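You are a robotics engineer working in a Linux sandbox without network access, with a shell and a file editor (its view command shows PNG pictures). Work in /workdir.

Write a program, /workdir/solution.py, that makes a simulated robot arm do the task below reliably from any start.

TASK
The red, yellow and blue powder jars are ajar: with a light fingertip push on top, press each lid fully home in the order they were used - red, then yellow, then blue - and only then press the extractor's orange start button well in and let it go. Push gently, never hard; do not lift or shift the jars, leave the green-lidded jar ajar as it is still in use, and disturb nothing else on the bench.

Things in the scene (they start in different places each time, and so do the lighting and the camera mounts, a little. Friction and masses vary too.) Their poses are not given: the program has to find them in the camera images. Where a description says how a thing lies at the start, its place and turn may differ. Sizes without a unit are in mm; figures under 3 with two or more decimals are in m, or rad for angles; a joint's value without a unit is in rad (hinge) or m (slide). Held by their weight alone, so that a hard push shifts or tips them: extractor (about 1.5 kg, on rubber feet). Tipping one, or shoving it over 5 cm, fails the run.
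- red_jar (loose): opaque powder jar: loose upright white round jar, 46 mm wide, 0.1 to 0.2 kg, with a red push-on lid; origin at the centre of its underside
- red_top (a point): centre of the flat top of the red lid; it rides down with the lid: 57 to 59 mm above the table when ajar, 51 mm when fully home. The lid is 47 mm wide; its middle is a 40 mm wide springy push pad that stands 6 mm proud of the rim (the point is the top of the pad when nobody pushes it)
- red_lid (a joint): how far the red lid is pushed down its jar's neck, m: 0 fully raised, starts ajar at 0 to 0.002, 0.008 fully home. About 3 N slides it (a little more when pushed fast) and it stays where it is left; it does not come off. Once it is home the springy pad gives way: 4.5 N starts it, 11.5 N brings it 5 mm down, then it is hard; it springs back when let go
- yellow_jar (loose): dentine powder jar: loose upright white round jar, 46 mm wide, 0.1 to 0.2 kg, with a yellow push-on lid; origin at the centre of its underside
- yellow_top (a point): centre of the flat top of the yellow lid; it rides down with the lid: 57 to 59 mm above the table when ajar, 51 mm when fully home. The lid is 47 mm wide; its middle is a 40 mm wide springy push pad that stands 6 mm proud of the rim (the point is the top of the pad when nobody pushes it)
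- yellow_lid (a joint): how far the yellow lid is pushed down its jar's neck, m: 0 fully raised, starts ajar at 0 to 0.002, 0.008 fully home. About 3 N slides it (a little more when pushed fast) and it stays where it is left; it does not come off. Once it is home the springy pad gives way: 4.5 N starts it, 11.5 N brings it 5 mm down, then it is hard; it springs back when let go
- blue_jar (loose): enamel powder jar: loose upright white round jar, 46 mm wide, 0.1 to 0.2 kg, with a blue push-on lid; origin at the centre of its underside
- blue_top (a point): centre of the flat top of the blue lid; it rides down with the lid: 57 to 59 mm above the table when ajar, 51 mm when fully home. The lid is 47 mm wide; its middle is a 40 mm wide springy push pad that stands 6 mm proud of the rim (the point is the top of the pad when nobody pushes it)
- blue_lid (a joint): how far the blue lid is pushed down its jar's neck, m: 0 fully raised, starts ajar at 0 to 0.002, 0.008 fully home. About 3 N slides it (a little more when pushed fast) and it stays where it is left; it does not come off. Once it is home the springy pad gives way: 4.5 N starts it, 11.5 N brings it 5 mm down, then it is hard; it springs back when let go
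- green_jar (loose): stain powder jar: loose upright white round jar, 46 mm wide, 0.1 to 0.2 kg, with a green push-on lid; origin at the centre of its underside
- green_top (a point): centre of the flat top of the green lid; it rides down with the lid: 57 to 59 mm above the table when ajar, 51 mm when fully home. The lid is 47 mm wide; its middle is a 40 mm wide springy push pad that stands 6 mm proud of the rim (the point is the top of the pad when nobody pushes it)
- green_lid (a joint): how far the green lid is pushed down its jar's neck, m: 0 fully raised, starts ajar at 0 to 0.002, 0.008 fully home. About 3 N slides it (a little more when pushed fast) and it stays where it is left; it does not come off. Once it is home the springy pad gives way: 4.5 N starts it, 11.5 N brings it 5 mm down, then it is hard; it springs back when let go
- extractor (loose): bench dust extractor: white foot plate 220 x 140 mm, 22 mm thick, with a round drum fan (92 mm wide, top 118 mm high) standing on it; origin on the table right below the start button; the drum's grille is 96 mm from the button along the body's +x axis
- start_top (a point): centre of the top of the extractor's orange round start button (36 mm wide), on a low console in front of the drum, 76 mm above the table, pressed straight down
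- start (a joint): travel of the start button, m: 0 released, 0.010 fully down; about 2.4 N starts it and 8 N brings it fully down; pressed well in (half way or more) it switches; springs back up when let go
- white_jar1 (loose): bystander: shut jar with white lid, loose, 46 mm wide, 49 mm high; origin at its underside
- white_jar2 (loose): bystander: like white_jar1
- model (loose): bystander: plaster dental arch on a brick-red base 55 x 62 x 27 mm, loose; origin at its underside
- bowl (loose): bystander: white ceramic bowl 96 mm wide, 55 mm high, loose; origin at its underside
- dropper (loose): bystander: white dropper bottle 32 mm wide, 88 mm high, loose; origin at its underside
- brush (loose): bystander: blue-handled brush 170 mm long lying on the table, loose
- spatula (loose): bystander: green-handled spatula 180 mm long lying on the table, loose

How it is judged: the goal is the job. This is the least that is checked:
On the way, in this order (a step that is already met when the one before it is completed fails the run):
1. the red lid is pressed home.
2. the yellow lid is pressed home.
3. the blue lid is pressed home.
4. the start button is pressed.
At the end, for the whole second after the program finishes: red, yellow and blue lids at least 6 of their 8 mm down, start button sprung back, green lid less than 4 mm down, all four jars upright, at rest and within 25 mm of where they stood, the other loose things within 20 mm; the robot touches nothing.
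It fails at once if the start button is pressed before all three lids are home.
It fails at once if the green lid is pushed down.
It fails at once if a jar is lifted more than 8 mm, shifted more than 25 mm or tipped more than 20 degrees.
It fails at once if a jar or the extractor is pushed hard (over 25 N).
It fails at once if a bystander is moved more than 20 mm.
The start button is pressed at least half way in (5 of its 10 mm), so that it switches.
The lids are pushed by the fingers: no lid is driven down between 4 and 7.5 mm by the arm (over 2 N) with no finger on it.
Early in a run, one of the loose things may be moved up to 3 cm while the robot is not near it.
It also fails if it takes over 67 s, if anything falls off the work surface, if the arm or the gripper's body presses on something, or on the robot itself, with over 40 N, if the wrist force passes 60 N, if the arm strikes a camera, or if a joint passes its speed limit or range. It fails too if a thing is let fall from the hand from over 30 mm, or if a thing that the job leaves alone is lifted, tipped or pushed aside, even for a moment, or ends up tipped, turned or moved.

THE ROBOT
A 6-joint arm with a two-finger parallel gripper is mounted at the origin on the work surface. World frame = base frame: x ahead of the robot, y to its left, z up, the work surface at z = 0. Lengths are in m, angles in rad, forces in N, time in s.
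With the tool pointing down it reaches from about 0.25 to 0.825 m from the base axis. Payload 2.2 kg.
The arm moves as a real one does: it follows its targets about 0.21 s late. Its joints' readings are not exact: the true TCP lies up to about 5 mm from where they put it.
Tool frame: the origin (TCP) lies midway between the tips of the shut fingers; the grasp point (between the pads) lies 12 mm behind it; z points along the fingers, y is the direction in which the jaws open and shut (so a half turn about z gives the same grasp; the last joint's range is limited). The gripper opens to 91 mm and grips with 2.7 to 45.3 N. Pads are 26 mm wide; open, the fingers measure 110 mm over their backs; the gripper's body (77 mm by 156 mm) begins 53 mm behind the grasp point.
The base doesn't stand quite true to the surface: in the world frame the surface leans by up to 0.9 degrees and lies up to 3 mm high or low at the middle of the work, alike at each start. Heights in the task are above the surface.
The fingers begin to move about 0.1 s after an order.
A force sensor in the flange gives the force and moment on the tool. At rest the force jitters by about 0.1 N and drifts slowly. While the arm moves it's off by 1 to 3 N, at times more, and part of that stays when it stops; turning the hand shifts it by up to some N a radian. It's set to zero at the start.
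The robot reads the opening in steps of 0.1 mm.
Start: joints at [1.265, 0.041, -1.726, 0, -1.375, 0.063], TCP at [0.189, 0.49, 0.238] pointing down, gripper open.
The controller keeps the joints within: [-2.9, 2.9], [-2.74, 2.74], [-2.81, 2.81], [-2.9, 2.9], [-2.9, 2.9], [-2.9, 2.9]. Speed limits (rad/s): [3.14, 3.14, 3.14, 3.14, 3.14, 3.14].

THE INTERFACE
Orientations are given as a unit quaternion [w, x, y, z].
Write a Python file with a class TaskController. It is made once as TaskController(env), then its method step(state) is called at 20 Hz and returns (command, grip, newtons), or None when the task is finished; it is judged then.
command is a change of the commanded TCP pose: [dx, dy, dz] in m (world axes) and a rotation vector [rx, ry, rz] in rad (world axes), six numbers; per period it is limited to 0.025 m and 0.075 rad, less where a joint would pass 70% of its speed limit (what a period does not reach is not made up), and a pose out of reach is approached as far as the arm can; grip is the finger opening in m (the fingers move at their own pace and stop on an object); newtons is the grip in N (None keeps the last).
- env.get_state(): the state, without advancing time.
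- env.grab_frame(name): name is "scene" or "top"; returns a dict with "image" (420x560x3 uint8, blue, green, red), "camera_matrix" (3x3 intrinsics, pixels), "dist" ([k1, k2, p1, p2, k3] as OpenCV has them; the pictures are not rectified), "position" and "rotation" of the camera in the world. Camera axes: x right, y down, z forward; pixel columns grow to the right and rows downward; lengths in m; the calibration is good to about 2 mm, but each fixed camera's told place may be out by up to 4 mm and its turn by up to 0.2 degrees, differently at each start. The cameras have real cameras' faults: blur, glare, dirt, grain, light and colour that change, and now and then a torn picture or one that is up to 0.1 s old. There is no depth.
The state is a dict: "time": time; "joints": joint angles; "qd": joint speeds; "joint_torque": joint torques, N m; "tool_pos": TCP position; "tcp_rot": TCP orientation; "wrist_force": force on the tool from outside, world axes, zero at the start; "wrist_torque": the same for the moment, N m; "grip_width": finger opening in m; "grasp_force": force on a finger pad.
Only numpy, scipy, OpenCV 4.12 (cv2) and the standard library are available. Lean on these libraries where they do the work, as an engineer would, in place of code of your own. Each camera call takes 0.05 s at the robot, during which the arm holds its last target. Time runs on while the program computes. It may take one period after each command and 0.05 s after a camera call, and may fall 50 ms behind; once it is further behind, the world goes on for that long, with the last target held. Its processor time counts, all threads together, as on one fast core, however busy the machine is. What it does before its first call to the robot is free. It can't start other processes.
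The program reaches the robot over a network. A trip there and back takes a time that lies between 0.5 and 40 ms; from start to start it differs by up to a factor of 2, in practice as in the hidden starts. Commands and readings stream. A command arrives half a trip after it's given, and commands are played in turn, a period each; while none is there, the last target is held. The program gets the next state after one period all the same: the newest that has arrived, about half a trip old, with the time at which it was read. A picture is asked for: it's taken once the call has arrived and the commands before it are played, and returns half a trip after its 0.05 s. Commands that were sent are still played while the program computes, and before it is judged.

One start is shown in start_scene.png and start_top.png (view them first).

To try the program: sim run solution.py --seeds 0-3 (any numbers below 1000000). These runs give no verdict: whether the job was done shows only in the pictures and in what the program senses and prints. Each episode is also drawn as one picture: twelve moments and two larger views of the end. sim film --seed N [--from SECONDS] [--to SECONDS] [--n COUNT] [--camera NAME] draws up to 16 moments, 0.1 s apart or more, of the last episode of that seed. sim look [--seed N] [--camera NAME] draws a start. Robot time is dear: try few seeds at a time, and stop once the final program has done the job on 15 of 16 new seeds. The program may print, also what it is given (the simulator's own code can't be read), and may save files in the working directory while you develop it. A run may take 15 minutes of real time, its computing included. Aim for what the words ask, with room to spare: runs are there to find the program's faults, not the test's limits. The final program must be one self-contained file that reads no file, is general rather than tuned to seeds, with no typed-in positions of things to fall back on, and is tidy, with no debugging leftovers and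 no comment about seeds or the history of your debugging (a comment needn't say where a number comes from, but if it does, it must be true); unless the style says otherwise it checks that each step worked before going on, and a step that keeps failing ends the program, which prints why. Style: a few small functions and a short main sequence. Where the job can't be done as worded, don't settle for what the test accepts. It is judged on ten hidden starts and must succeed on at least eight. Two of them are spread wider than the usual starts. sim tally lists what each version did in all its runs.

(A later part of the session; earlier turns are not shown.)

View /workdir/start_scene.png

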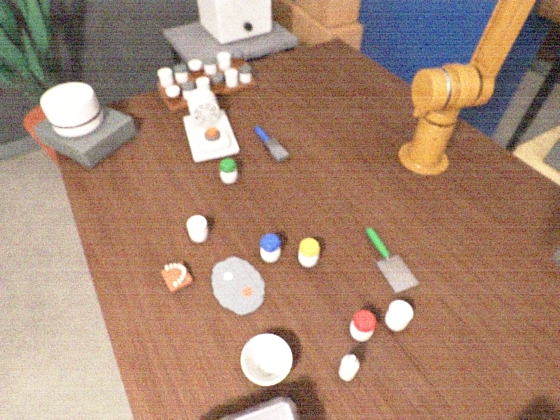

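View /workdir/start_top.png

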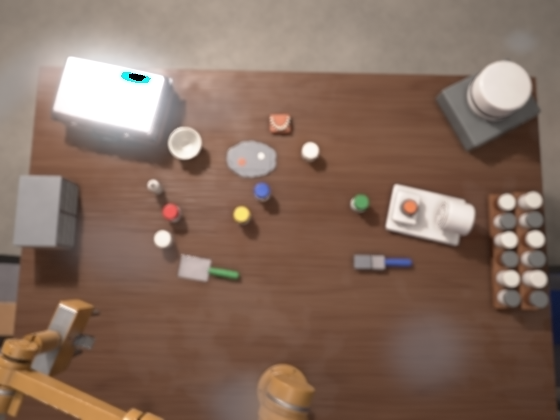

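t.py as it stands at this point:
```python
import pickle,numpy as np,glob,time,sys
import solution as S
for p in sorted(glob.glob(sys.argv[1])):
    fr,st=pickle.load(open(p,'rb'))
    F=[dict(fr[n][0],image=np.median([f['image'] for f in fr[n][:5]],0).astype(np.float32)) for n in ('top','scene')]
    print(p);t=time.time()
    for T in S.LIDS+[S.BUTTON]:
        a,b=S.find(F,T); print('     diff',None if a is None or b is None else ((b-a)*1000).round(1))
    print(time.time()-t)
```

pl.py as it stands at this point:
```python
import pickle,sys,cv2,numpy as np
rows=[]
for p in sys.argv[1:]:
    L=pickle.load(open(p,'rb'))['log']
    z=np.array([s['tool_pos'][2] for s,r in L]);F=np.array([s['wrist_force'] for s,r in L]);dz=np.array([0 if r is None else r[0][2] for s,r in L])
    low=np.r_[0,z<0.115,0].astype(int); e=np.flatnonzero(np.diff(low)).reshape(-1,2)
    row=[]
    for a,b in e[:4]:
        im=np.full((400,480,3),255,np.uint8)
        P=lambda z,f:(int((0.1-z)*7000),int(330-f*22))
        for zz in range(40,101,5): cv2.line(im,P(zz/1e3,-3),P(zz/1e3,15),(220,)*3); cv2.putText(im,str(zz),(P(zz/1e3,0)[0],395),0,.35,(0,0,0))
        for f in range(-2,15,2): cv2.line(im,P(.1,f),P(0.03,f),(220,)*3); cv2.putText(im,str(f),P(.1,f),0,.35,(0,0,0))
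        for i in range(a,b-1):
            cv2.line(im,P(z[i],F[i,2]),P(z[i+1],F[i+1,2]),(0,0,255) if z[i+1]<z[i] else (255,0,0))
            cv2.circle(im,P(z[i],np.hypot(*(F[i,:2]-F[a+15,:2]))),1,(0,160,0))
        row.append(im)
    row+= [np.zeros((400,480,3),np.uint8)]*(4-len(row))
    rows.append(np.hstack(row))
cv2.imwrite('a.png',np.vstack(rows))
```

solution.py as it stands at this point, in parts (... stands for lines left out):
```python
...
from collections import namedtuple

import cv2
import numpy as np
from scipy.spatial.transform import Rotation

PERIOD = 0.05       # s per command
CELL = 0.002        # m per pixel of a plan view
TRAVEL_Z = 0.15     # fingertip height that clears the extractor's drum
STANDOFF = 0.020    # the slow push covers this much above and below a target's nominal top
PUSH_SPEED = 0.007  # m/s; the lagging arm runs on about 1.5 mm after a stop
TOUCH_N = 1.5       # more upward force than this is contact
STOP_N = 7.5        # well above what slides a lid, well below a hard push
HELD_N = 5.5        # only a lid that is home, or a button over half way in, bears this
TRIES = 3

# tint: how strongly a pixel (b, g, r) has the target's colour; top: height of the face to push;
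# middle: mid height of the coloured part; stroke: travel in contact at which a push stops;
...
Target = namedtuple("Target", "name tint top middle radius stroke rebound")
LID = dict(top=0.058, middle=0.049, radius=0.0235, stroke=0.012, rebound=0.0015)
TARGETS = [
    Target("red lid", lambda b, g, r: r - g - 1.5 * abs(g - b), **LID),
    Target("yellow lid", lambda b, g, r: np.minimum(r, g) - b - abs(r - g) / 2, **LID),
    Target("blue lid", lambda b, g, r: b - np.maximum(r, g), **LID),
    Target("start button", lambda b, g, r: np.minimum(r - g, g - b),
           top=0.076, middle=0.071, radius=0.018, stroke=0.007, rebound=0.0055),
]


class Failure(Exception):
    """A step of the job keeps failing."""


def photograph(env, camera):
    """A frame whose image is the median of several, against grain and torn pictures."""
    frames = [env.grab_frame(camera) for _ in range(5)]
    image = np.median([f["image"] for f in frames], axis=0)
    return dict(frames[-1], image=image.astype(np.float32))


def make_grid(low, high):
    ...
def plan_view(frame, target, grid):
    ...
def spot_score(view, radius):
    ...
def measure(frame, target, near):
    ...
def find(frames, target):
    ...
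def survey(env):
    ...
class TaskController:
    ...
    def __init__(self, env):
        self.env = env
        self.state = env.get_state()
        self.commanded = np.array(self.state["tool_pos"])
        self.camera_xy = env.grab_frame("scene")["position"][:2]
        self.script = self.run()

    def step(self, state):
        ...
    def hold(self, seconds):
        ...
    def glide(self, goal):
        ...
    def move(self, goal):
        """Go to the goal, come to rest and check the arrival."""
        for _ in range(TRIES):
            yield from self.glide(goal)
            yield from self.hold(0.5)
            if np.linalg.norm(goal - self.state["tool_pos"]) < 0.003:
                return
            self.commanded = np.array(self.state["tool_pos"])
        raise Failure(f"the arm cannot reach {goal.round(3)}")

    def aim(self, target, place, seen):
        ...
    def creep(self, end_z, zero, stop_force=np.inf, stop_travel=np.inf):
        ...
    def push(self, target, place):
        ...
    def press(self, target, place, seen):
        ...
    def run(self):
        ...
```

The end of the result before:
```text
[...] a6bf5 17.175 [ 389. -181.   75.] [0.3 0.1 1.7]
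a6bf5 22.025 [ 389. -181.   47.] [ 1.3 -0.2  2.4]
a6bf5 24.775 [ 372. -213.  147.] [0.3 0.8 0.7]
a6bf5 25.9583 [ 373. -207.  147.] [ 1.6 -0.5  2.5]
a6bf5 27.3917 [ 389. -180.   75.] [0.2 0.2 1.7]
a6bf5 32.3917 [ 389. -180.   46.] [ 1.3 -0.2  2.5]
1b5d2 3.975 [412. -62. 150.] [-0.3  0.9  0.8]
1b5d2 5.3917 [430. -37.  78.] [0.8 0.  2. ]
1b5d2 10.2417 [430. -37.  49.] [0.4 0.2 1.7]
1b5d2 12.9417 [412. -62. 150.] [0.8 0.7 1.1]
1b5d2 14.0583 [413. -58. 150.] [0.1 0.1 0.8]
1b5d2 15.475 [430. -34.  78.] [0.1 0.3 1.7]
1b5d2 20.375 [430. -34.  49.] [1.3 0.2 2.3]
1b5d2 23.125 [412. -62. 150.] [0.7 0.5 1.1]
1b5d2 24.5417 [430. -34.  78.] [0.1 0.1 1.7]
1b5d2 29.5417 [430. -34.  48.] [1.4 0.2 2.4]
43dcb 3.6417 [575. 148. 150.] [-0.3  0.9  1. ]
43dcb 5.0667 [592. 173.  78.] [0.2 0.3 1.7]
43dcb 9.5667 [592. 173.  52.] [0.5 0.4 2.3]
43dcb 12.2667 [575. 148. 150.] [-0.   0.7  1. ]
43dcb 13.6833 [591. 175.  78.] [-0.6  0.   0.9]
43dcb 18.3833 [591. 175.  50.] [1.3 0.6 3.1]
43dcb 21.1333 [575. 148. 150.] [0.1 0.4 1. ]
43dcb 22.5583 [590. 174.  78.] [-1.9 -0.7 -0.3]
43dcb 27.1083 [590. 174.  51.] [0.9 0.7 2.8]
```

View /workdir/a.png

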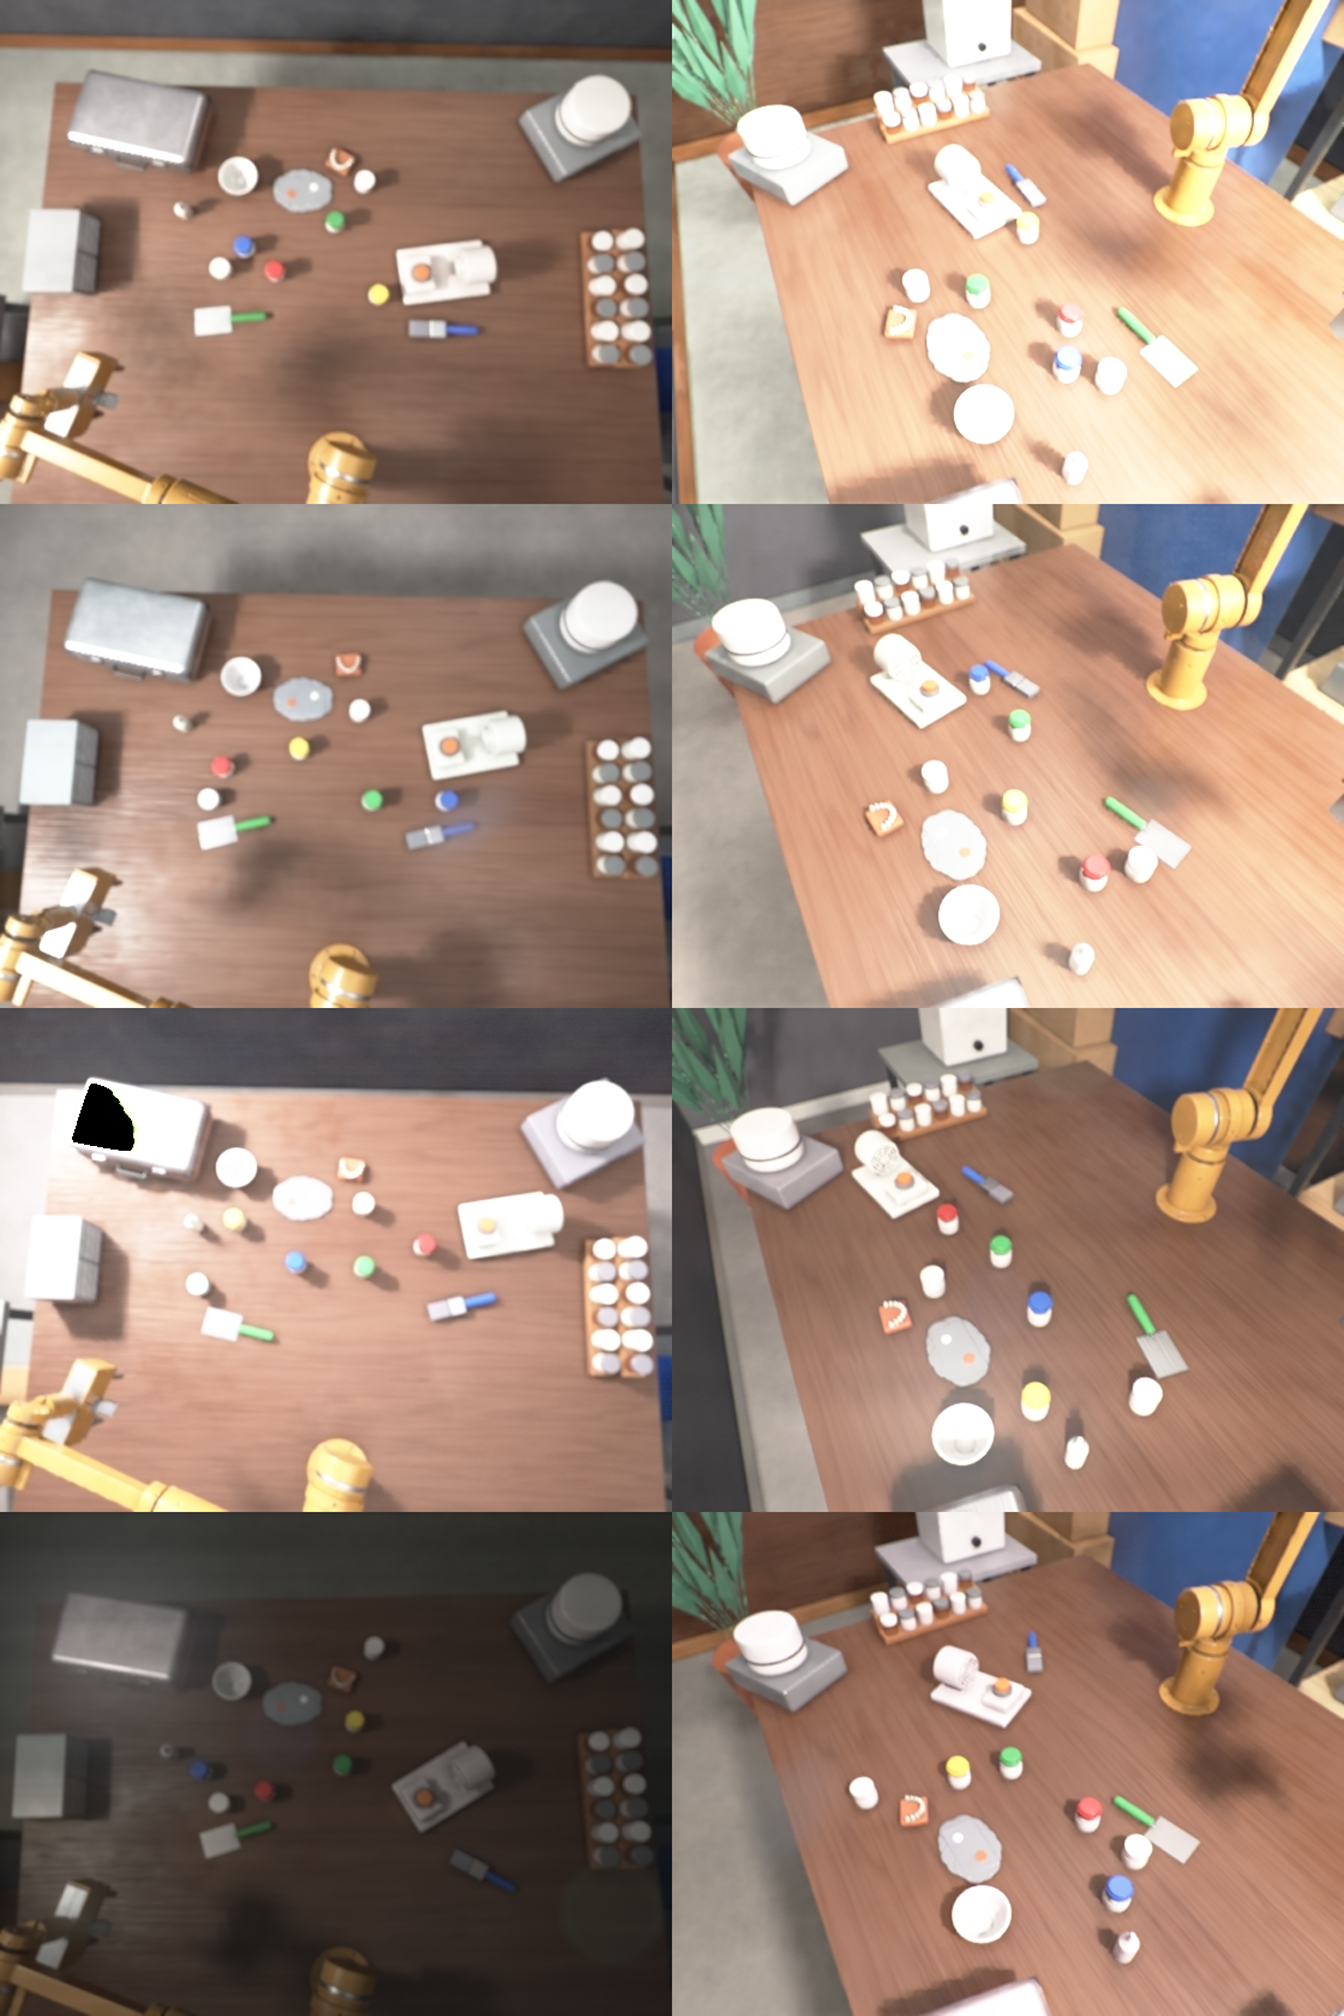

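```bash
cd /workdir; python3 - <<'E'
s=open('solution.py').read()
a=s.index('def photograph'); b=s.index('class TaskController')
s=s[:a]+'''def photograph(env, cameras):
    """A frame per camera; its image is the median of several, against grain and torn pictures."""
    bursts = zip(*[[env.grab_frame(camera) for camera in cameras] for _ in range(5)])
    return {camera: dict(burst[-1], image=np.float32(np.median([f["image"] for f in burst], axis=0)))
            for camera, burst in zip(cameras, bursts)}


def make_grid(low, high):
    """World (x, y) of each pixel of a plan view."""
    return np.dstack(np.meshgrid(*(np.arange(a, b, CELL) for a, b in zip(low, high))))


def disc(radius):
    n = round(radius / CELL)
    return np.uint8(np.hypot(*np.mgrid[-n:n + 1, -n:n + 1]) <= n + 0.3)


def plan_view(frame, target, grid):
    """The target's tint over the grid, on the level plane through it, with thin things removed."""
    to_camera = Rotation.from_quat(frame["rotation"], scalar_first=True).inv().as_matrix()
    corner = np.append(grid[0, 0], target.middle) - frame["position"]
    plan_to_ray = to_camera @ np.column_stack([[CELL, 0, 0], [0, CELL, 0], corner])
    maps = cv2.initUndistortRectifyMap(frame["camera_matrix"], frame["dist"], np.linalg.inv(plan_to_ray),
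                                       np.eye(3), grid.shape[1::-1], cv2.CV_32FC1)
    tint = target.tint(*cv2.split(cv2.GaussianBlur(frame["image"], (3, 3), 0.7)))
    view = cv2.remap(tint, *maps, cv2.INTER_LINEAR).clip(0)
    return cv2.morphologyEx(view, cv2.MORPH_OPEN, disc(0.7 * target.radius))


def spot_score(view, radius):
    """How far the tint of a disc exceeds the strongest tint on a ring around it."""
    inner = disc(0.8 * radius)
    ring = disc(radius + 0.020)
    ring -= cv2.erode(ring, None, borderValue=0)
    return (cv2.filter2D(view, -1, inner / inner.sum()) - cv2.dilate(view, ring)).clip(0)


def measure(frame, target, near, within):
    """Centre of the target's coloured patch close to `near`, or None if it is not seen there."""
    grid = make_grid(near - 0.1, near + 0.1)
    view = plan_view(frame, target, grid)
    score = spot_score(view, target.radius) * (np.linalg.norm(grid - near, axis=2) < within)
    peak = np.unravel_index(score.argmax(), score.shape)
    distance = np.linalg.norm(grid - grid[peak], axis=2)
    background = np.median(view[abs(distance - 2 * target.radius) < CELL])
    patch = (view > (view[peak] + background) / 2) & (distance < 2 * target.radius)
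    size = patch.sum() * CELL ** 2 / (np.pi * target.radius ** 2)
    return grid[patch].mean(axis=0) if score[peak] > 10 and 0.6 < size < 2.0 else None


def find(frames, target):
    """The target's (x, y) by each camera that sees it. Only at its height do the views add up."""
    grid = make_grid((0.2, -0.65), (0.85, 0.65))
    score = sum(np.sqrt(spot_score(plan_view(f, target, grid), target.radius)) for f in frames.values())
    near = grid[np.unravel_index(score.argmax(), score.shape)]
    seen = {camera: measure(frame, target, near, 0.02) for camera, frame in frames.items()}
    return {camera: xy for camera, xy in seen.items() if xy is not None}


def survey(env):
    """The sightings of all the targets, taken while the arm is out of the way."""
    for _ in range(TRIES):
        frames = photograph(env, ("scene", "top"))
        sightings = [find(frames, target) for target in TARGETS]
        if all(sightings):
            return sightings
    raise Failure("cannot find the " + ", ".join(t.name for t, s in zip(TARGETS, sightings) if not s))


def viewpoint(env, camera, place):
    """Where the fingertips wait so that the arm does not hide `place` from the camera."""
    eye = env.grab_frame(camera)["position"][:2]
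    if camera == "scene":
        return np.append(place + 0.03 * (place - eye) / np.linalg.norm(place - eye), TRAVEL_Z)
    bearing = np.arctan2(place[1], place[0]) + np.copysign(0.55, place[1] - eye[1])
    return np.array([0.4 * np.cos(bearing), 0.4 * np.sin(bearing), TRAVEL_Z])


'''+s[b:]
a=s.index('    def aim('); 
s=s[:a]+'''    def aim(self, target, seen):
        """Look at the target again just before pushing, in case it was moved; returns its place."""
        place = np.mean(list(seen.values()), axis=0)
        for camera in list(seen) * TRIES:
            yield from self.move(viewpoint(self.env, camera, place))
            now = measure(photograph(self.env, [camera])[camera], target, seen[camera], 0.04)
            if now is not None:
                place += now - seen[camera]
                if camera == "top":
                    yield from self.glide(np.append(place, TRAVEL_Z))
                return place
        raise Failure(f"lost sight of the {target.name}")

    def creep(self, distance, zero, stop_force=np.inf, stop_travel=np.inf):
        """Move slowly up (+) or down until a limit is met; returns the travel made in contact."""
        sign, start = np.sign(distance), self.state["tool_pos"][2]
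        done, travel, forces = 0.0, 0.0, [0.0]
        for _ in range(round((abs(distance) + SLACK) / (PUSH_SPEED * PERIOD))):
            yield np.array([0, 0, sign * PUSH_SPEED * PERIOD])
            before, done = done, sign * (self.state["tool_pos"][2] - start)
            forces.append(self.state["wrist_force"][2] - zero)
            if forces[-1] > TOUCH_N:
                travel += done - before
            if done > abs(distance) or np.mean(forces[-2:]) > stop_force or travel > stop_travel:
                break
        return travel

    def push(self, target, place):
        """Push once and withdraw; returns whether the target's spring was felt well compressed."""
        yield from self.move(np.append(place, target.top + STANDOFF))
        zero = yield from self.hold(0.25)
        yield from self.creep(-2 * STANDOFF, zero, STOP_N, target.stroke)
        force = (yield from self.hold(0.6)) - zero
        rebound = yield from self.creep(target.rebound + 0.004, zero)
        yield from self.glide(np.append(place, TRAVEL_Z))
        print(f"{target.name}: held {force:.1f} N, sprang back {rebound * 1000:.1f} mm")
        return force > HELD_N and rebound > target.rebound

    def press(self, target, seen):
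        for _ in range(TRIES):
            place = yield from self.aim(target, seen)
            if (yield from self.push(target, place)):
                return
        raise Failure(f"the {target.name} does not go in as it should")

    def run(self):
        for target, seen in zip(TARGETS, survey(self.env)):
            yield from self.press(target, seen)
        yield from self.hold(0.5)
        print("Done: three lids home, start button pressed and let go.")
'''
s=s.replace('''        self.camera_xy = env.grab_frame("scene")["position"][:2]\n''','')
s=s.replace('''TOUCH_N = 1.5 ''','''SLACK = 0.012       # extra commanded travel allowed for the arm's lag and its dead band on reversing
TOUCH_N = 1.5 ''')
s=s.replace('''["tool_pos"]) < 0.003''','''["tool_pos"]) < 0.004''')
open('solution.py','w').write(s)
E
cat > t.py <<'E'
import pickle,numpy as np,glob,sys,time
import solution as S
for p in sorted(glob.glob('/workdir/dev/cap*.pkl')):
    fr,st=pickle.load(open(p,'rb'))
    F={n:dict(fr[n][0],image=np.median([f['image'] for f in fr[n][:5]],0).astype(np.float32)) for n in ('top','scene')}
    s=p[-9:-4]
    for T in S.TARGETS:
        r=S.find(F,T)
        g=S.make_grid((0.2,-.65),(.85,.65)); sc=[S.spot_score(S.plan_view(f,T,g),T.radius) for f in F.values()]; t=np.sqrt(sc[0])+np.sqrt(sc[1])
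        k=np.unravel_index(t.argmax(),t.shape); far=np.linalg.norm(g-g[k],axis=2)>.06
        s+=f" | {g[k].round(2)} {(sc[0]*~far).max():.0f},{(sc[1]*~far).max():.0f} {t.max():.0f}/{(t*far).max():.0f} "+(f'ONLY {list(r)}' if len(r)<2 else str(((r['scene']-r['top'])*1000).round().astype(int)))
    print(s)
E
python3 t.py
python3 - <<'E'
import pickle,glob,cv2,numpy as np
o=[]
for p in sorted(glob.glob('/workdir/dev/run_*.pkl')):
    P=[f['image'] for c,st,f in pickle.load(open(p,'rb'))['pics'] if c=='scene']
    g=lambda i:cv2.cvtColor(i,6)
    o.append(np.dstack([g(P[0]),g(P[1]),g(P[-1])]))
cv2.imwrite('/workdir/a.png',np.vstack([np.hstack(o[:3]),np.hstack(o[3:6])]))
E
```

View /workdir/a.png

```text
/cap0 | [ 0.43 -0.04] 87,109 20/3 [-2  0] | [0.6  0.13] 77,93 18/3 [-4 -1] | [0.49 0.33] 61,66 16/0 [-5 -2] | [ 0.48 -0.37] 37,31 11/3 [ 3 10]
/cap1 | [ 0.5  -0.02] 76,96 18/4 [ 1 -9] | [0.55 0.05] 71,75 17/3 [ 3 -7] | [ 0.64 -0.01] 59,67 16/2 [ 2 -6] | [ 0.48 -0.26] 25,25 10/5 [7 3]
/cap2 | [0.59 0.04] 77,83 18/3 [-9  1] | [0.44 0.06] 74,87 18/4 [-9  1] | [0.56 0.36] 57,78 16/0 [-11  -3] | [ 0.56 -0.24] 36,35 11/3 [-4 12]
/cap3 | [0.57 0.13] 56,78 16/4 [-12 -11] | [ 0.5  -0.19] 83,92 18/3 [-11  -5] | [0.49 0.24] 51,60 14/1 [-13  -9] | [ 0.6  -0.35] 40,43 13/4 [-7  3]
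1018e | [0.44 0.23] 62,64 16/3 [-1 -6] | [0.54 0.11] 35,75 14/3 [-1 -3] | [ 0.57 -0.04] 33,78 15/1 [0 0] | [ 0.47 -0.22] 16,25 9/4 [1 4]
11077 | [0.6 0.2] 80,86 18/3 [-1 -3] | [ 0.44 -0.11] 86,96 19/4 [ 1 -1] | [0.56 0.13] 65,79 17/1 [ 1 -3] | [ 0.63 -0.28] 36,28 11/4 [4 7]
21e65 | [ 0.57 -0.21] 54,106 18/4 [-1  6] | [0.62 0.29] 6,63 10/4 ONLY ['scene'] | [0.51 0.12] 24,84 14/2 [-2 -1] | [ 0.61 -0.35] 9,37 9/4 ONLY ['scene']
253e2 | [0.52 0.33] 62,90 17/5 [-5 -6] | [ 0.45 -0.15] 65,96 18/3 [-2  1] | [0.51 0.06] 62,62 16/2 [-2 -2] | [ 0.58 -0.39] 35,43 12/4 [2 6]
268e2 | [ 0.49 -0.08] 88,89 19/2 [-2 -2] | [ 0.42 -0.18] 89,85 19/3 [-1  1] | [0.46 0.27] 66,83 17/2 [-4 -6] | [ 0.6  -0.26] 34,24 11/4 [1 6]
2c3c6 | [0.5  0.27] 68,27 13/3 [ -2 -12] | [ 0.48 -0.03] 63,80 17/3 [ 1 -8] | [ 0.6  -0.05] 36,78 15/0 [ 3 -5] | [ 0.47 -0.38] 24,35 11/4 [6 2]
671b8 | [0.42 0.09] 84,103 19/3 [2 0] | [ 0.55 -0.25] 79,93 17/3 [ 9 12] | [ 0.58 -0.05] 79,87 18/3 [6 4] | [ 0.49 -0.33] 32,48 11/4 [12 12]
6fbcd | [0.55 0.06] 97,83 18/4 [-12  -8] | [ 0.57 -0.05] 72,92 18/2 [-10  -5] | [ 0.48 -0.12] 71,83 17/1 [-8 -5] | [ 0.57 -0.2 ] 32,36 12/3 [-5 -1]
7712a | [0.53 0.04] 84,65 17/5 [-1 -6] | [0.47 0.2 ] 72,64 16/3 [-2 -6] | [0.41 0.16] 66,67 16/1 [-2 -5] | [ 0.61 -0.35] 30,22 10/3 [2 3]
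7dc39 | [0.51 0.25] 78,102 19/5 [-2  4] | [0.45 0.18] 87,91 19/3 [-1  4] | [ 0.56 -0.14] 66,70 16/1 [ 4 14] | [ 0.51 -0.23] 34,15 9/3 [ 7 14]
8e5d5 | [ 0.67 -0.01] 92,86 19/3 [-7  2] | [ 0.39 -0.18] 61,82 17/4 [-5  3] | [0.48 0.2 ] 64,73 16/1 [-7  0] | [ 0.57 -0.3 ] 44,41 12/3 [-2 10]
8f16a | [0.54 0.17] 87,64 17/3 [-6 -6] | [0.58 0.11] 89,53 17/3 [-4 -5] | [ 0.57 -0.12] 61,80 17/1 [-3  0] | [ 0.52 -0.27] 35,41 12/3 [0 5]
90c7b | [0.51 0.17] 79,83 17/6 [-11 -10] | [0.65 0.24] 82,53 16/3 [-10 -11] | [0.49 0.01] 63,55 15/2 [-7 -8] | [ 0.47 -0.36] 43,21 11/3 [-4 -1]
937d2 | [0.39 0.17] 95,78 18/3 [-1 -8] | [ 0.46 -0.12] 92,70 18/5 [ 2 -2] | [ 0.65 -0.  ] 47,38 13/0 [ 2 -3] | [ 0.56 -0.3 ] 38,26 11/4 [3 1]
9ddae | [0.56 0.25] 89,107 20/2 [-4 -6] | [0.55 0.02] 87,89 19/3 [-3 -4] | [0.49 0.33] 71,79 17/1 [-4 -6] | [ 0.51 -0.28] 42,38 13/4 [4 4]
acb65 | [0.49 0.01] 73,95 18/5 [-7 -6] | [0.43 0.24] 63,79 17/3 [-8 -6] | [0.58 0.33] 56,64 15/1 [-7 -7] | [ 0.49 -0.26] 27,40 11/4 [-2  1]
b1f2d | [0.6 0.1] 83,71 17/3 [-6  1] | [0.53 0.28] 86,68 17/2 [-8  1] | [ 0.44 -0.18] 66,72 16/0 [-4  5] | [ 0.64 -0.3 ] 31,48 11/4 [-1 14]
be363 | [ 0.6  -0.21] 81,111 19/5 [-7 -1] | [ 0.61 -0.05] 70,97 18/2 [-8 -4] | [0.58 0.23] 56,64 15/1 [-9 -5] | [ 0.59 -0.39] 29,43 12/3 [-4  4]
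c1db2 | [0.46 0.18] 41,68 14/2 [ -7 -14] | [ 0.63 -0.05] 35,105 16/4 [ -5 -12] | [0.51 0.34] 22,60 12/1 [ -6 -13] | [ 0.43 -0.21] 14,32 9/4 [ -5 -11]
dac2a | [0.48 0.17] 92,6 10/3 ONLY ['top'] | [ 0.42 -0.1 ] 84,12 13/4 ONLY ['top'] | [0.54 0.25] 71,0 8/0 ONLY ['top'] | [ 0.48 -0.19] 31,2 6/5 ONLY ['top']
dff0a | [0.5  0.31] 85,31 14/4 [  2 -11] | [0.55 0.12] 81,12 12/4 [ 4 -9] | [ 0.43 -0.26] 63,31 13/1 [ 7 -4] | [ 0.57 -0.25] 39,20 8/4 [13  7]
e3aa9 | [0.59 0.01] 49,108 17/3 [ 0 -1] | [ 0.38 -0.23] 14,91 13/3 [2 3] | [ 0.53 -0.07] 17,83 13/3 [2 0] | [ 0.5 -0.4] 17,30 9/3 [8 6]
e63db | [ 0.49 -0.06] 86,106 20/3 [-1  3] | [0.56 0.04] 82,90 18/3 [-1  0] | [ 0.46 -0.13] 68,80 17/1 [-1  2] | [ 0.64 -0.27] 38,38 12/3 [4 8]
fbf1d | [ 0.66 -0.08] 97,103 20/4 [0 0] | [0.4 0.2] 77,95 18/4 [-2 -5] | [ 0.42 -0.02] 68,79 17/1 [ 1 -1] | [ 0.49 -0.39] 32,35 10/3 [ 6 12]
```

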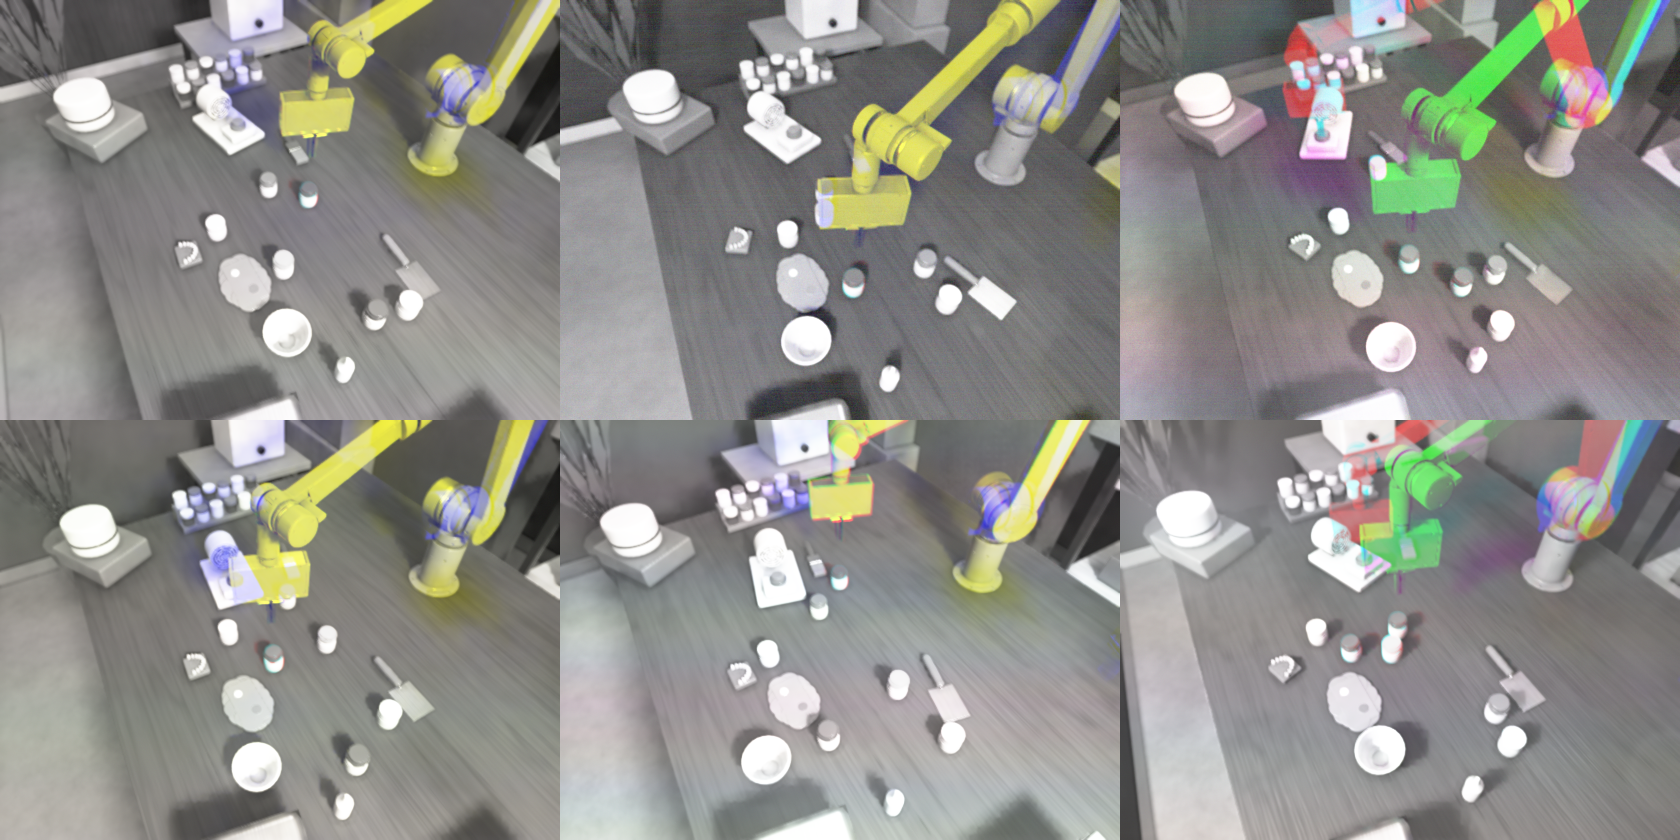

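```bash
cd /workdir; cat > t2.py <<'E'
import pickle,numpy as np,glob,sys,cv2
import solution as S
T0=S.TARGETS[3]
V={'now':T0,'r-b':T0._replace(tint=lambda b,g,r:(r-b)/2-np.maximum(r-g-(g-b),0)/2),'mix':T0._replace(tint=lambda b,g,r:np.minimum(2*(r-g),g-b))}
g=S.make_grid((0.2,-.65),(.85,.65))
for p in sorted(glob.glob('/workdir/dev/cap*.pkl')):
    fr,st=pickle.load(open(p,'rb'))
    F={n:dict(fr[n][0],image=np.median([f['image'] for f in fr[n][:5]],0).astype(np.float32)) for n in ('top','scene')}
    s=p[-9:-4]; c=np.mean(list(S.find(F,T0).values()),0); far=np.linalg.norm(g-c,axis=2)>.04
    for T in V.values():
        sc=[S.spot_score(S.plan_view(f,T,g),T.radius) for f in F.values()]; t=np.sqrt(sc[0])+np.sqrt(sc[1])
        k=np.unravel_index((t*far).argmax(),t.shape)
        s+=' | '+' '.join(f"{(x*~far).max():2.0f}/{(x*far).max():2.0f}" for x in sc)+f" {(t*~far).max():4.1f}/{t[k]:.1f} {g[k][0]:.2f},{g[k][1]:5.2f}"
    print(s)
E
python3 t2.py
```

```text
/cap0 | 37/11 31/10 11.3/3.4 0.23, 0.58 | 33/31 31/30 10.9/10.2 0.60, 0.13 | 36/10 31/10 11.2/3.2 0.79, 0.01
/cap1 | 25/ 7 25/20  9.8/4.5 0.81, 0.00 | 25/39 34/26 10.6/10.0 0.56, 0.05 | 25/ 7 38/20 11.0/4.5 0.81, 0.00
/cap2 | 36/ 6 35/12 10.8/3.4 0.77,-0.00 | 33/44 44/27 11.4/10.6 0.44, 0.07 | 33/21 48/12 11.6/4.6 0.44, 0.06
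/cap3 | 40/ 8 43/13 12.6/3.6 0.78, 0.01 | 38/35 46/27 12.6/9.5 0.50,-0.17 | 40/ 7 46/13 12.6/3.6 0.78, 0.01
1018e | 16/19 25/15  9.1/4.4 0.53, 0.11 | 15/33 33/25  9.6/9.3 0.54, 0.11 | 14/47 34/15  9.6/6.8 0.53, 0.11
11077 | 36/ 8 28/13 10.9/3.6 0.77, 0.01 | 35/39 46/28 12.4/7.1 0.45,-0.10 | 36/ 8 54/13 12.9/3.6 0.77, 0.01
21e65 |  9/19 37/13  8.6/4.4 0.22, 0.58 | 27/11 37/17 10.8/4.2 0.62, 0.28 | 18/17 37/13  9.8/4.2 0.23, 0.58
253e2 | 35/15 43/12 12.3/3.9 0.22, 0.57 | 35/31 44/36 12.3/6.8 0.46,-0.13 | 35/16 44/12 12.4/4.0 0.23, 0.57
268e2 | 34/ 9 24/14 10.6/3.7 0.80, 0.02 | 34/35 24/30 10.6/5.9 0.42,-0.18 | 34/ 9 24/13 10.6/3.6 0.80, 0.02
2c3c6 | 24/13 35/13 10.7/3.6 0.80, 0.03 | 21/44 38/24 10.6/9.4 0.49,-0.02 | 17/40 41/13 10.4/6.4 0.48,-0.03
671b8 | 32/10 48/17 11.0/4.1 0.76, 0.02 | 32/40 48/41 11.0/6.4 0.56,-0.22 | 32/10 48/17 11.0/4.1 0.76, 0.02
6fbcd | 32/ 5 36/10 11.6/3.2 0.82, 0.01 | 32/40 36/36 11.6/11.6 0.58,-0.04 | 32/ 8 36/10 11.6/3.2 0.82, 0.01
7712a | 30/ 9 22/ 5 10.1/3.0 0.23, 0.58 | 28/27 21/36  9.9/10.4 0.48, 0.21 | 28/ 9 20/15  9.7/3.9 0.48, 0.21
7dc39 | 34/10 15/10  9.0/3.2 0.24, 0.59 | 34/22 15/41  9.0/7.3 0.46, 0.18 | 34/11 15/10  9.0/3.3 0.24, 0.59
8e5d5 | 44/12 41/11 12.4/3.4 0.23, 0.58 | 44/38 42/28 12.4/6.2 0.39,-0.18 | 44/20 44/11 12.6/4.4 0.39,-0.18
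8f16a | 35/11 41/ 6 12.2/3.3 0.23, 0.59 | 34/37 41/16 12.2/9.5 0.58, 0.12 | 34/ 9 41/ 6 12.2/3.0 0.23, 0.58
90c7b | 43/ 9 21/ 6 10.9/3.0 0.23, 0.58 | 42/22 21/30 10.9/10.1 0.65, 0.25 | 42/ 7 21/11 10.9/3.3 0.65, 0.25
937d2 | 38/13 26/ 9 11.1/3.6 0.67, 0.13 | 33/39 26/26 10.7/7.1 0.46,-0.11 | 28/ 8 26/ 7 10.3/2.8 0.22, 0.59
9ddae | 42/14 38/15 12.6/3.9 0.77,-0.01 | 42/30 38/35 12.6/9.4 0.55, 0.03 | 42/14 38/15 12.6/3.9 0.77,-0.01
acb65 | 27/12 40/16 11.4/4.0 0.81, 0.04 | 27/47 40/24 11.4/11.3 0.44, 0.24 | 27/35 40/16 11.4/5.9 0.43, 0.24
b1f2d | 31/ 6 48/15 10.9/3.8 0.80, 0.02 | 28/28 42/14 10.6/8.3 0.53, 0.28 | 26/ 6 43/14 10.4/3.7 0.80, 0.02
be363 | 29/ 9 43/11 11.7/3.4 0.79, 0.02 | 28/41 43/32 11.7/11.1 0.61,-0.05 | 27/18 43/11 11.6/4.3 0.61,-0.05
c1db2 | 14/ 7 32/13  8.8/3.7 0.76, 0.01 | 14/25 36/34  9.1/10.5 0.63,-0.04 | 14/20 36/13  9.1/4.5 0.63,-0.04
dac2a | 31/10  2/29  5.8/5.4 0.43,-0.56 | 31/31 20/12  9.0/5.6 0.42,-0.09 | 31/ 7  3/18  6.1/4.2 0.43,-0.56
dff0a | 39/14 20/ 7  8.3/3.8 0.22, 0.58 | 35/26 37/ 8 10.4/5.1 0.55, 0.12 | 39/14 36/11 10.1/3.7 0.22, 0.58
e3aa9 | 17/ 5 30/11  9.3/3.3 0.59,-0.54 | 25/ 5 30/22 10.1/4.7 0.39,-0.21 | 33/ 6 30/11 10.8/3.3 0.59,-0.54
e63db | 38/11 38/10 12.1/3.3 0.23, 0.58 | 38/27 38/33 12.1/8.0 0.56, 0.05 | 38/ 9 38/10 12.1/3.1 0.79,-0.01
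fbf1d | 32/ 7 35/12 10.3/3.5 0.82, 0.07 | 30/39 35/32 10.3/10.8 0.40, 0.20 | 31/ 7 35/12 10.3/3.5 0.82, 0.07
```

```bash
cd /workdir; python3 - <<'E'
s=open('solution.py').read()
s=s.replace("make_grid((0.2, -0.65), (0.85, 0.65))","make_grid(*WORK_AREA)")
s=s.replace("TRAVEL_Z = 0.15 ","WORK_AREA = (0.25, -0.52), (0.80, 0.52)  # corners of the part of the bench that is searched\nTRAVEL_Z = 0.15 ")
open('solution.py','w').write(s)
E
cat > mk.sh <<'E'
cat solution.py > dbg.py; cat >> dbg.py <<'X'

import pickle,os,uuid
_B=TaskController; _ph=photograph
_REC={'log':[],'pics':[]}
def photograph(env,cs):
    F=_ph(env,cs)
    for c,f in F.items(): _REC['pics'].append((c,env.get_state(),dict(f,image=f['image'].astype(np.uint8))))
    return F
class TaskController(_B):
    def aim(s,t,seen):
        r=yield from super().aim(t,seen); p=np.mean(list(seen.values()),0); print('   t',s.state['time'],p.round(3),list(seen),'shift',((r-p)*1000).round(1)); return r
    def step(s,st):
        r=super().step(st); _REC['log'].append((st,r))
        if r is None:
            n='/workdir/dev/run_'+uuid.uuid4().hex[:5]+'.pkl'; pickle.dump(_REC,open(n,'wb')); print(n)
        return r
X
E
sh mk.sh; sim run dbg.py --seeds 27,17,18,32
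```

```text
seed 27: ran (51.77 s, 0.19 s of it while the program computed)
  peaks (forces smoothed over 0.04 s; joint_speed as a share of its limit): {'wrist_N': 10.44, 'joint_speed': 0.31}
  printed:
       t 4.225 [0.476 0.17 ] ['top'] shift [-0. -0.]
    red lid: held 10.3 N, sprang back 3.6 mm
       t 14.4417 [ 0.419 -0.095] ['scene', 'top'] shift [-0.2  0.1]
    yellow lid: held 10.4 N, sprang back 4.2 mm
       t 28.1583 [0.536 0.251] ['top'] shift [0.3 0.2]
    blue lid: held 9.0 N, sprang back 3.9 mm
       t 41.6 [ 0.474 -0.198] ['top'] shift [0. 0.]
    start button: held 6.7 N, sprang back 7.7 mm
    Done: three lids home, start button pressed and let go.
    /workdir/dev/run_bf04f.pkl
seed 17: ran (45.46 s, 0.12 s of it while the program computed)
  peaks (forces smoothed over 0.04 s; joint_speed as a share of its limit): {'wrist_N': 9.58, 'joint_speed': 0.21}
  printed:
       t 3.0167 [0.503 0.307] ['scene', 'top'] shift [-0.  -0.3]
    red lid: held 9.4 N, sprang back 3.4 mm
       t 13.0333 [0.554 0.114] ['scene', 'top'] shift [0.6 0.2]
    yellow lid: held 9.8 N, sprang back 3.5 mm
       t 24.1917 [ 0.43  -0.257] ['scene', 'top'] shift [-0.   0.1]
    blue lid: held 9.9 N, sprang back 3.3 mm
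       t 34.65 [ 0.565 -0.25 ] ['scene', 'top'] shift [-0.3 -0.3]
    start button: held 7.7 N, sprang back 7.5 mm
    Done: three lids home, start button pressed and let go.
    /workdir/dev/run_c619a.pkl
seed 18: ran (49.34 s, 0.14 s of it while the program computed)
  peaks (forces smoothed over 0.04 s; joint_speed as a share of its limit): {'wrist_N': 9.15, 'joint_speed': 0.29}
  printed:
       t 4.8417 [ 0.567 -0.208] ['scene', 'top'] shift [-0.2  0.2]
    red lid: held 9.3 N, sprang back 3.2 mm
       t 16.75 [0.621 0.281] ['scene'] shift [0.2 0.2]
    yellow lid: held 8.7 N, sprang back 3.1 mm
       t 26.9667 [0.514 0.12 ] ['scene', 'top'] shift [-0.1  0.1]
    blue lid: held 9.3 N, sprang back 3.4 mm
       t 38.2833 [ 0.616 -0.347] ['scene'] shift [-0.3 -0.2]
    start button: held 6.7 N, sprang back 6.4 mm
    Done: three lids home, start button pressed and let go.
    /workdir/dev/run_dbe0e.pkl
seed 32: ran (47.57 s, 0.13 s of it while the program computed)
  peaks (forces smoothed over 0.04 s; joint_speed as a share of its limit): {'wrist_N': 9.98, 'joint_speed': 0.23}
  printed:
       t 3.3417 [0.455 0.18 ] ['scene', 'top'] shift [ 0.4 -0. ]
    red lid: held 10.1 N, sprang back 3.7 mm
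       t 13.8833 [ 0.629 -0.05 ] ['scene', 'top'] shift [ 0.1 -0.1]
    yellow lid: held 9.7 N, sprang back 3.9 mm
       t 25.525 [0.511 0.342] ['scene', 'top'] shift [-0.8 -0.1]
    blue lid: held 9.1 N, sprang back 3.6 mm
       t 37.025 [ 0.427 -0.212] ['scene', 'top'] shift [0.5 0.8]
    start button: held 6.9 N, sprang back 7.2 mm
    Done: three lids home, start button pressed and let go.
    /workdir/dev/run_c18e0.pkl
seed 17 drawn, picture: /workdir/pics/film_38_17.png
seed 18 drawn, picture: /workdir/pics/film_38_18.png
seed 27 drawn, picture: /workdir/pics/film_38_27.png
seed 32 drawn, picture: /workdir/pics/film_38_32.png
4 run
```

View /workdir/pics/film_38_27.png

```bash
cd /workdir; python3 pl.py dev/run_bf04f.pkl dev/run_dbe0e.pkl dev/run_c18e0.pkl; sim film --seed 18 --from 41.5 --to 47 --n 4 --camera scene
```

View /workdir/a.png

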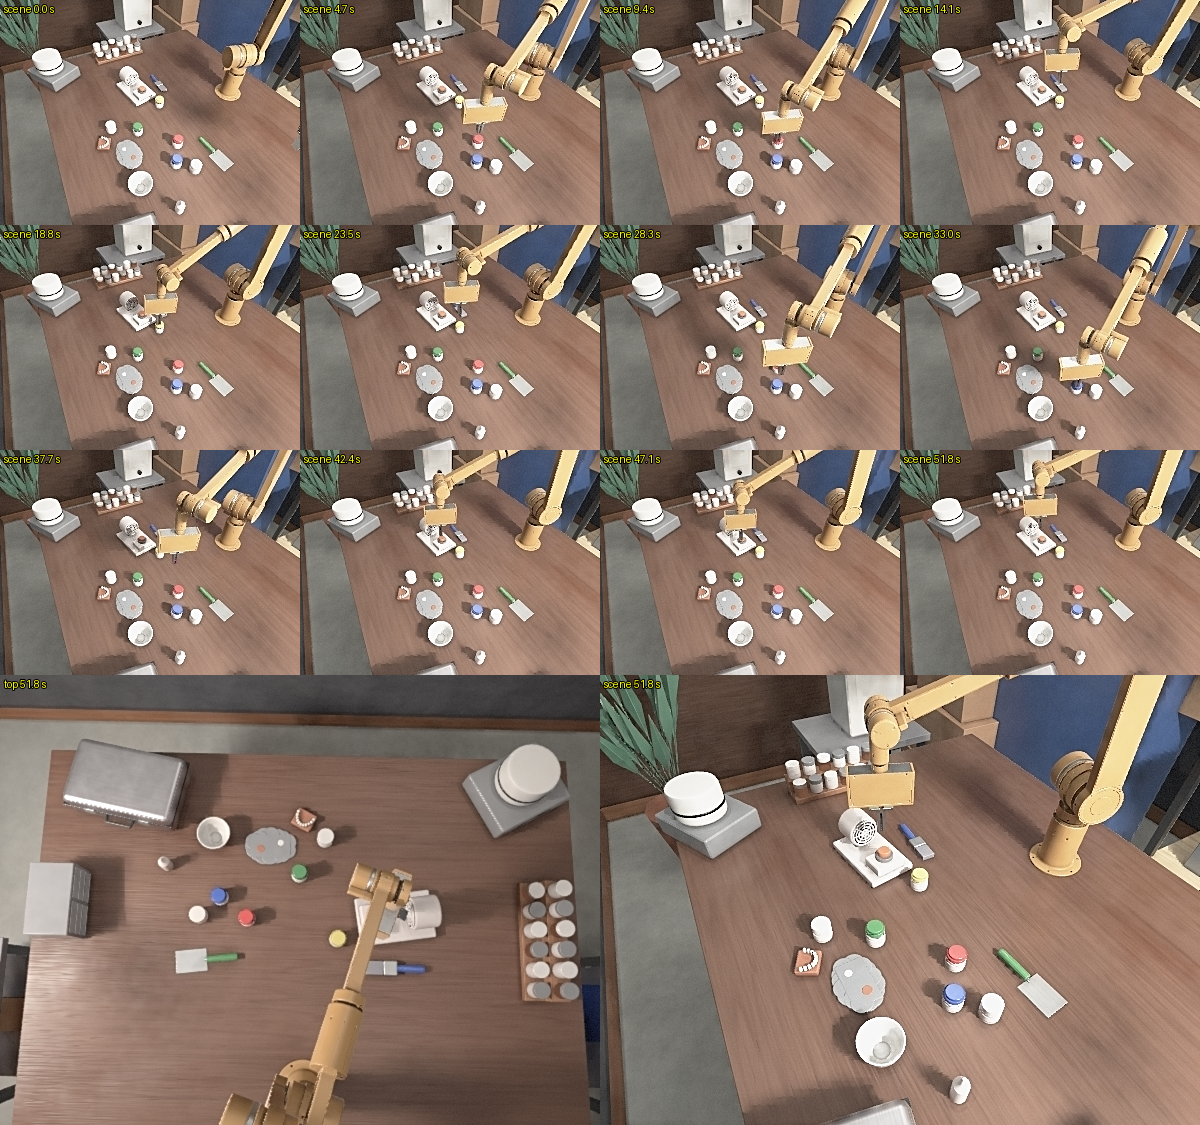

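```text
picture: /workdir/pics/part_0_18.png
```

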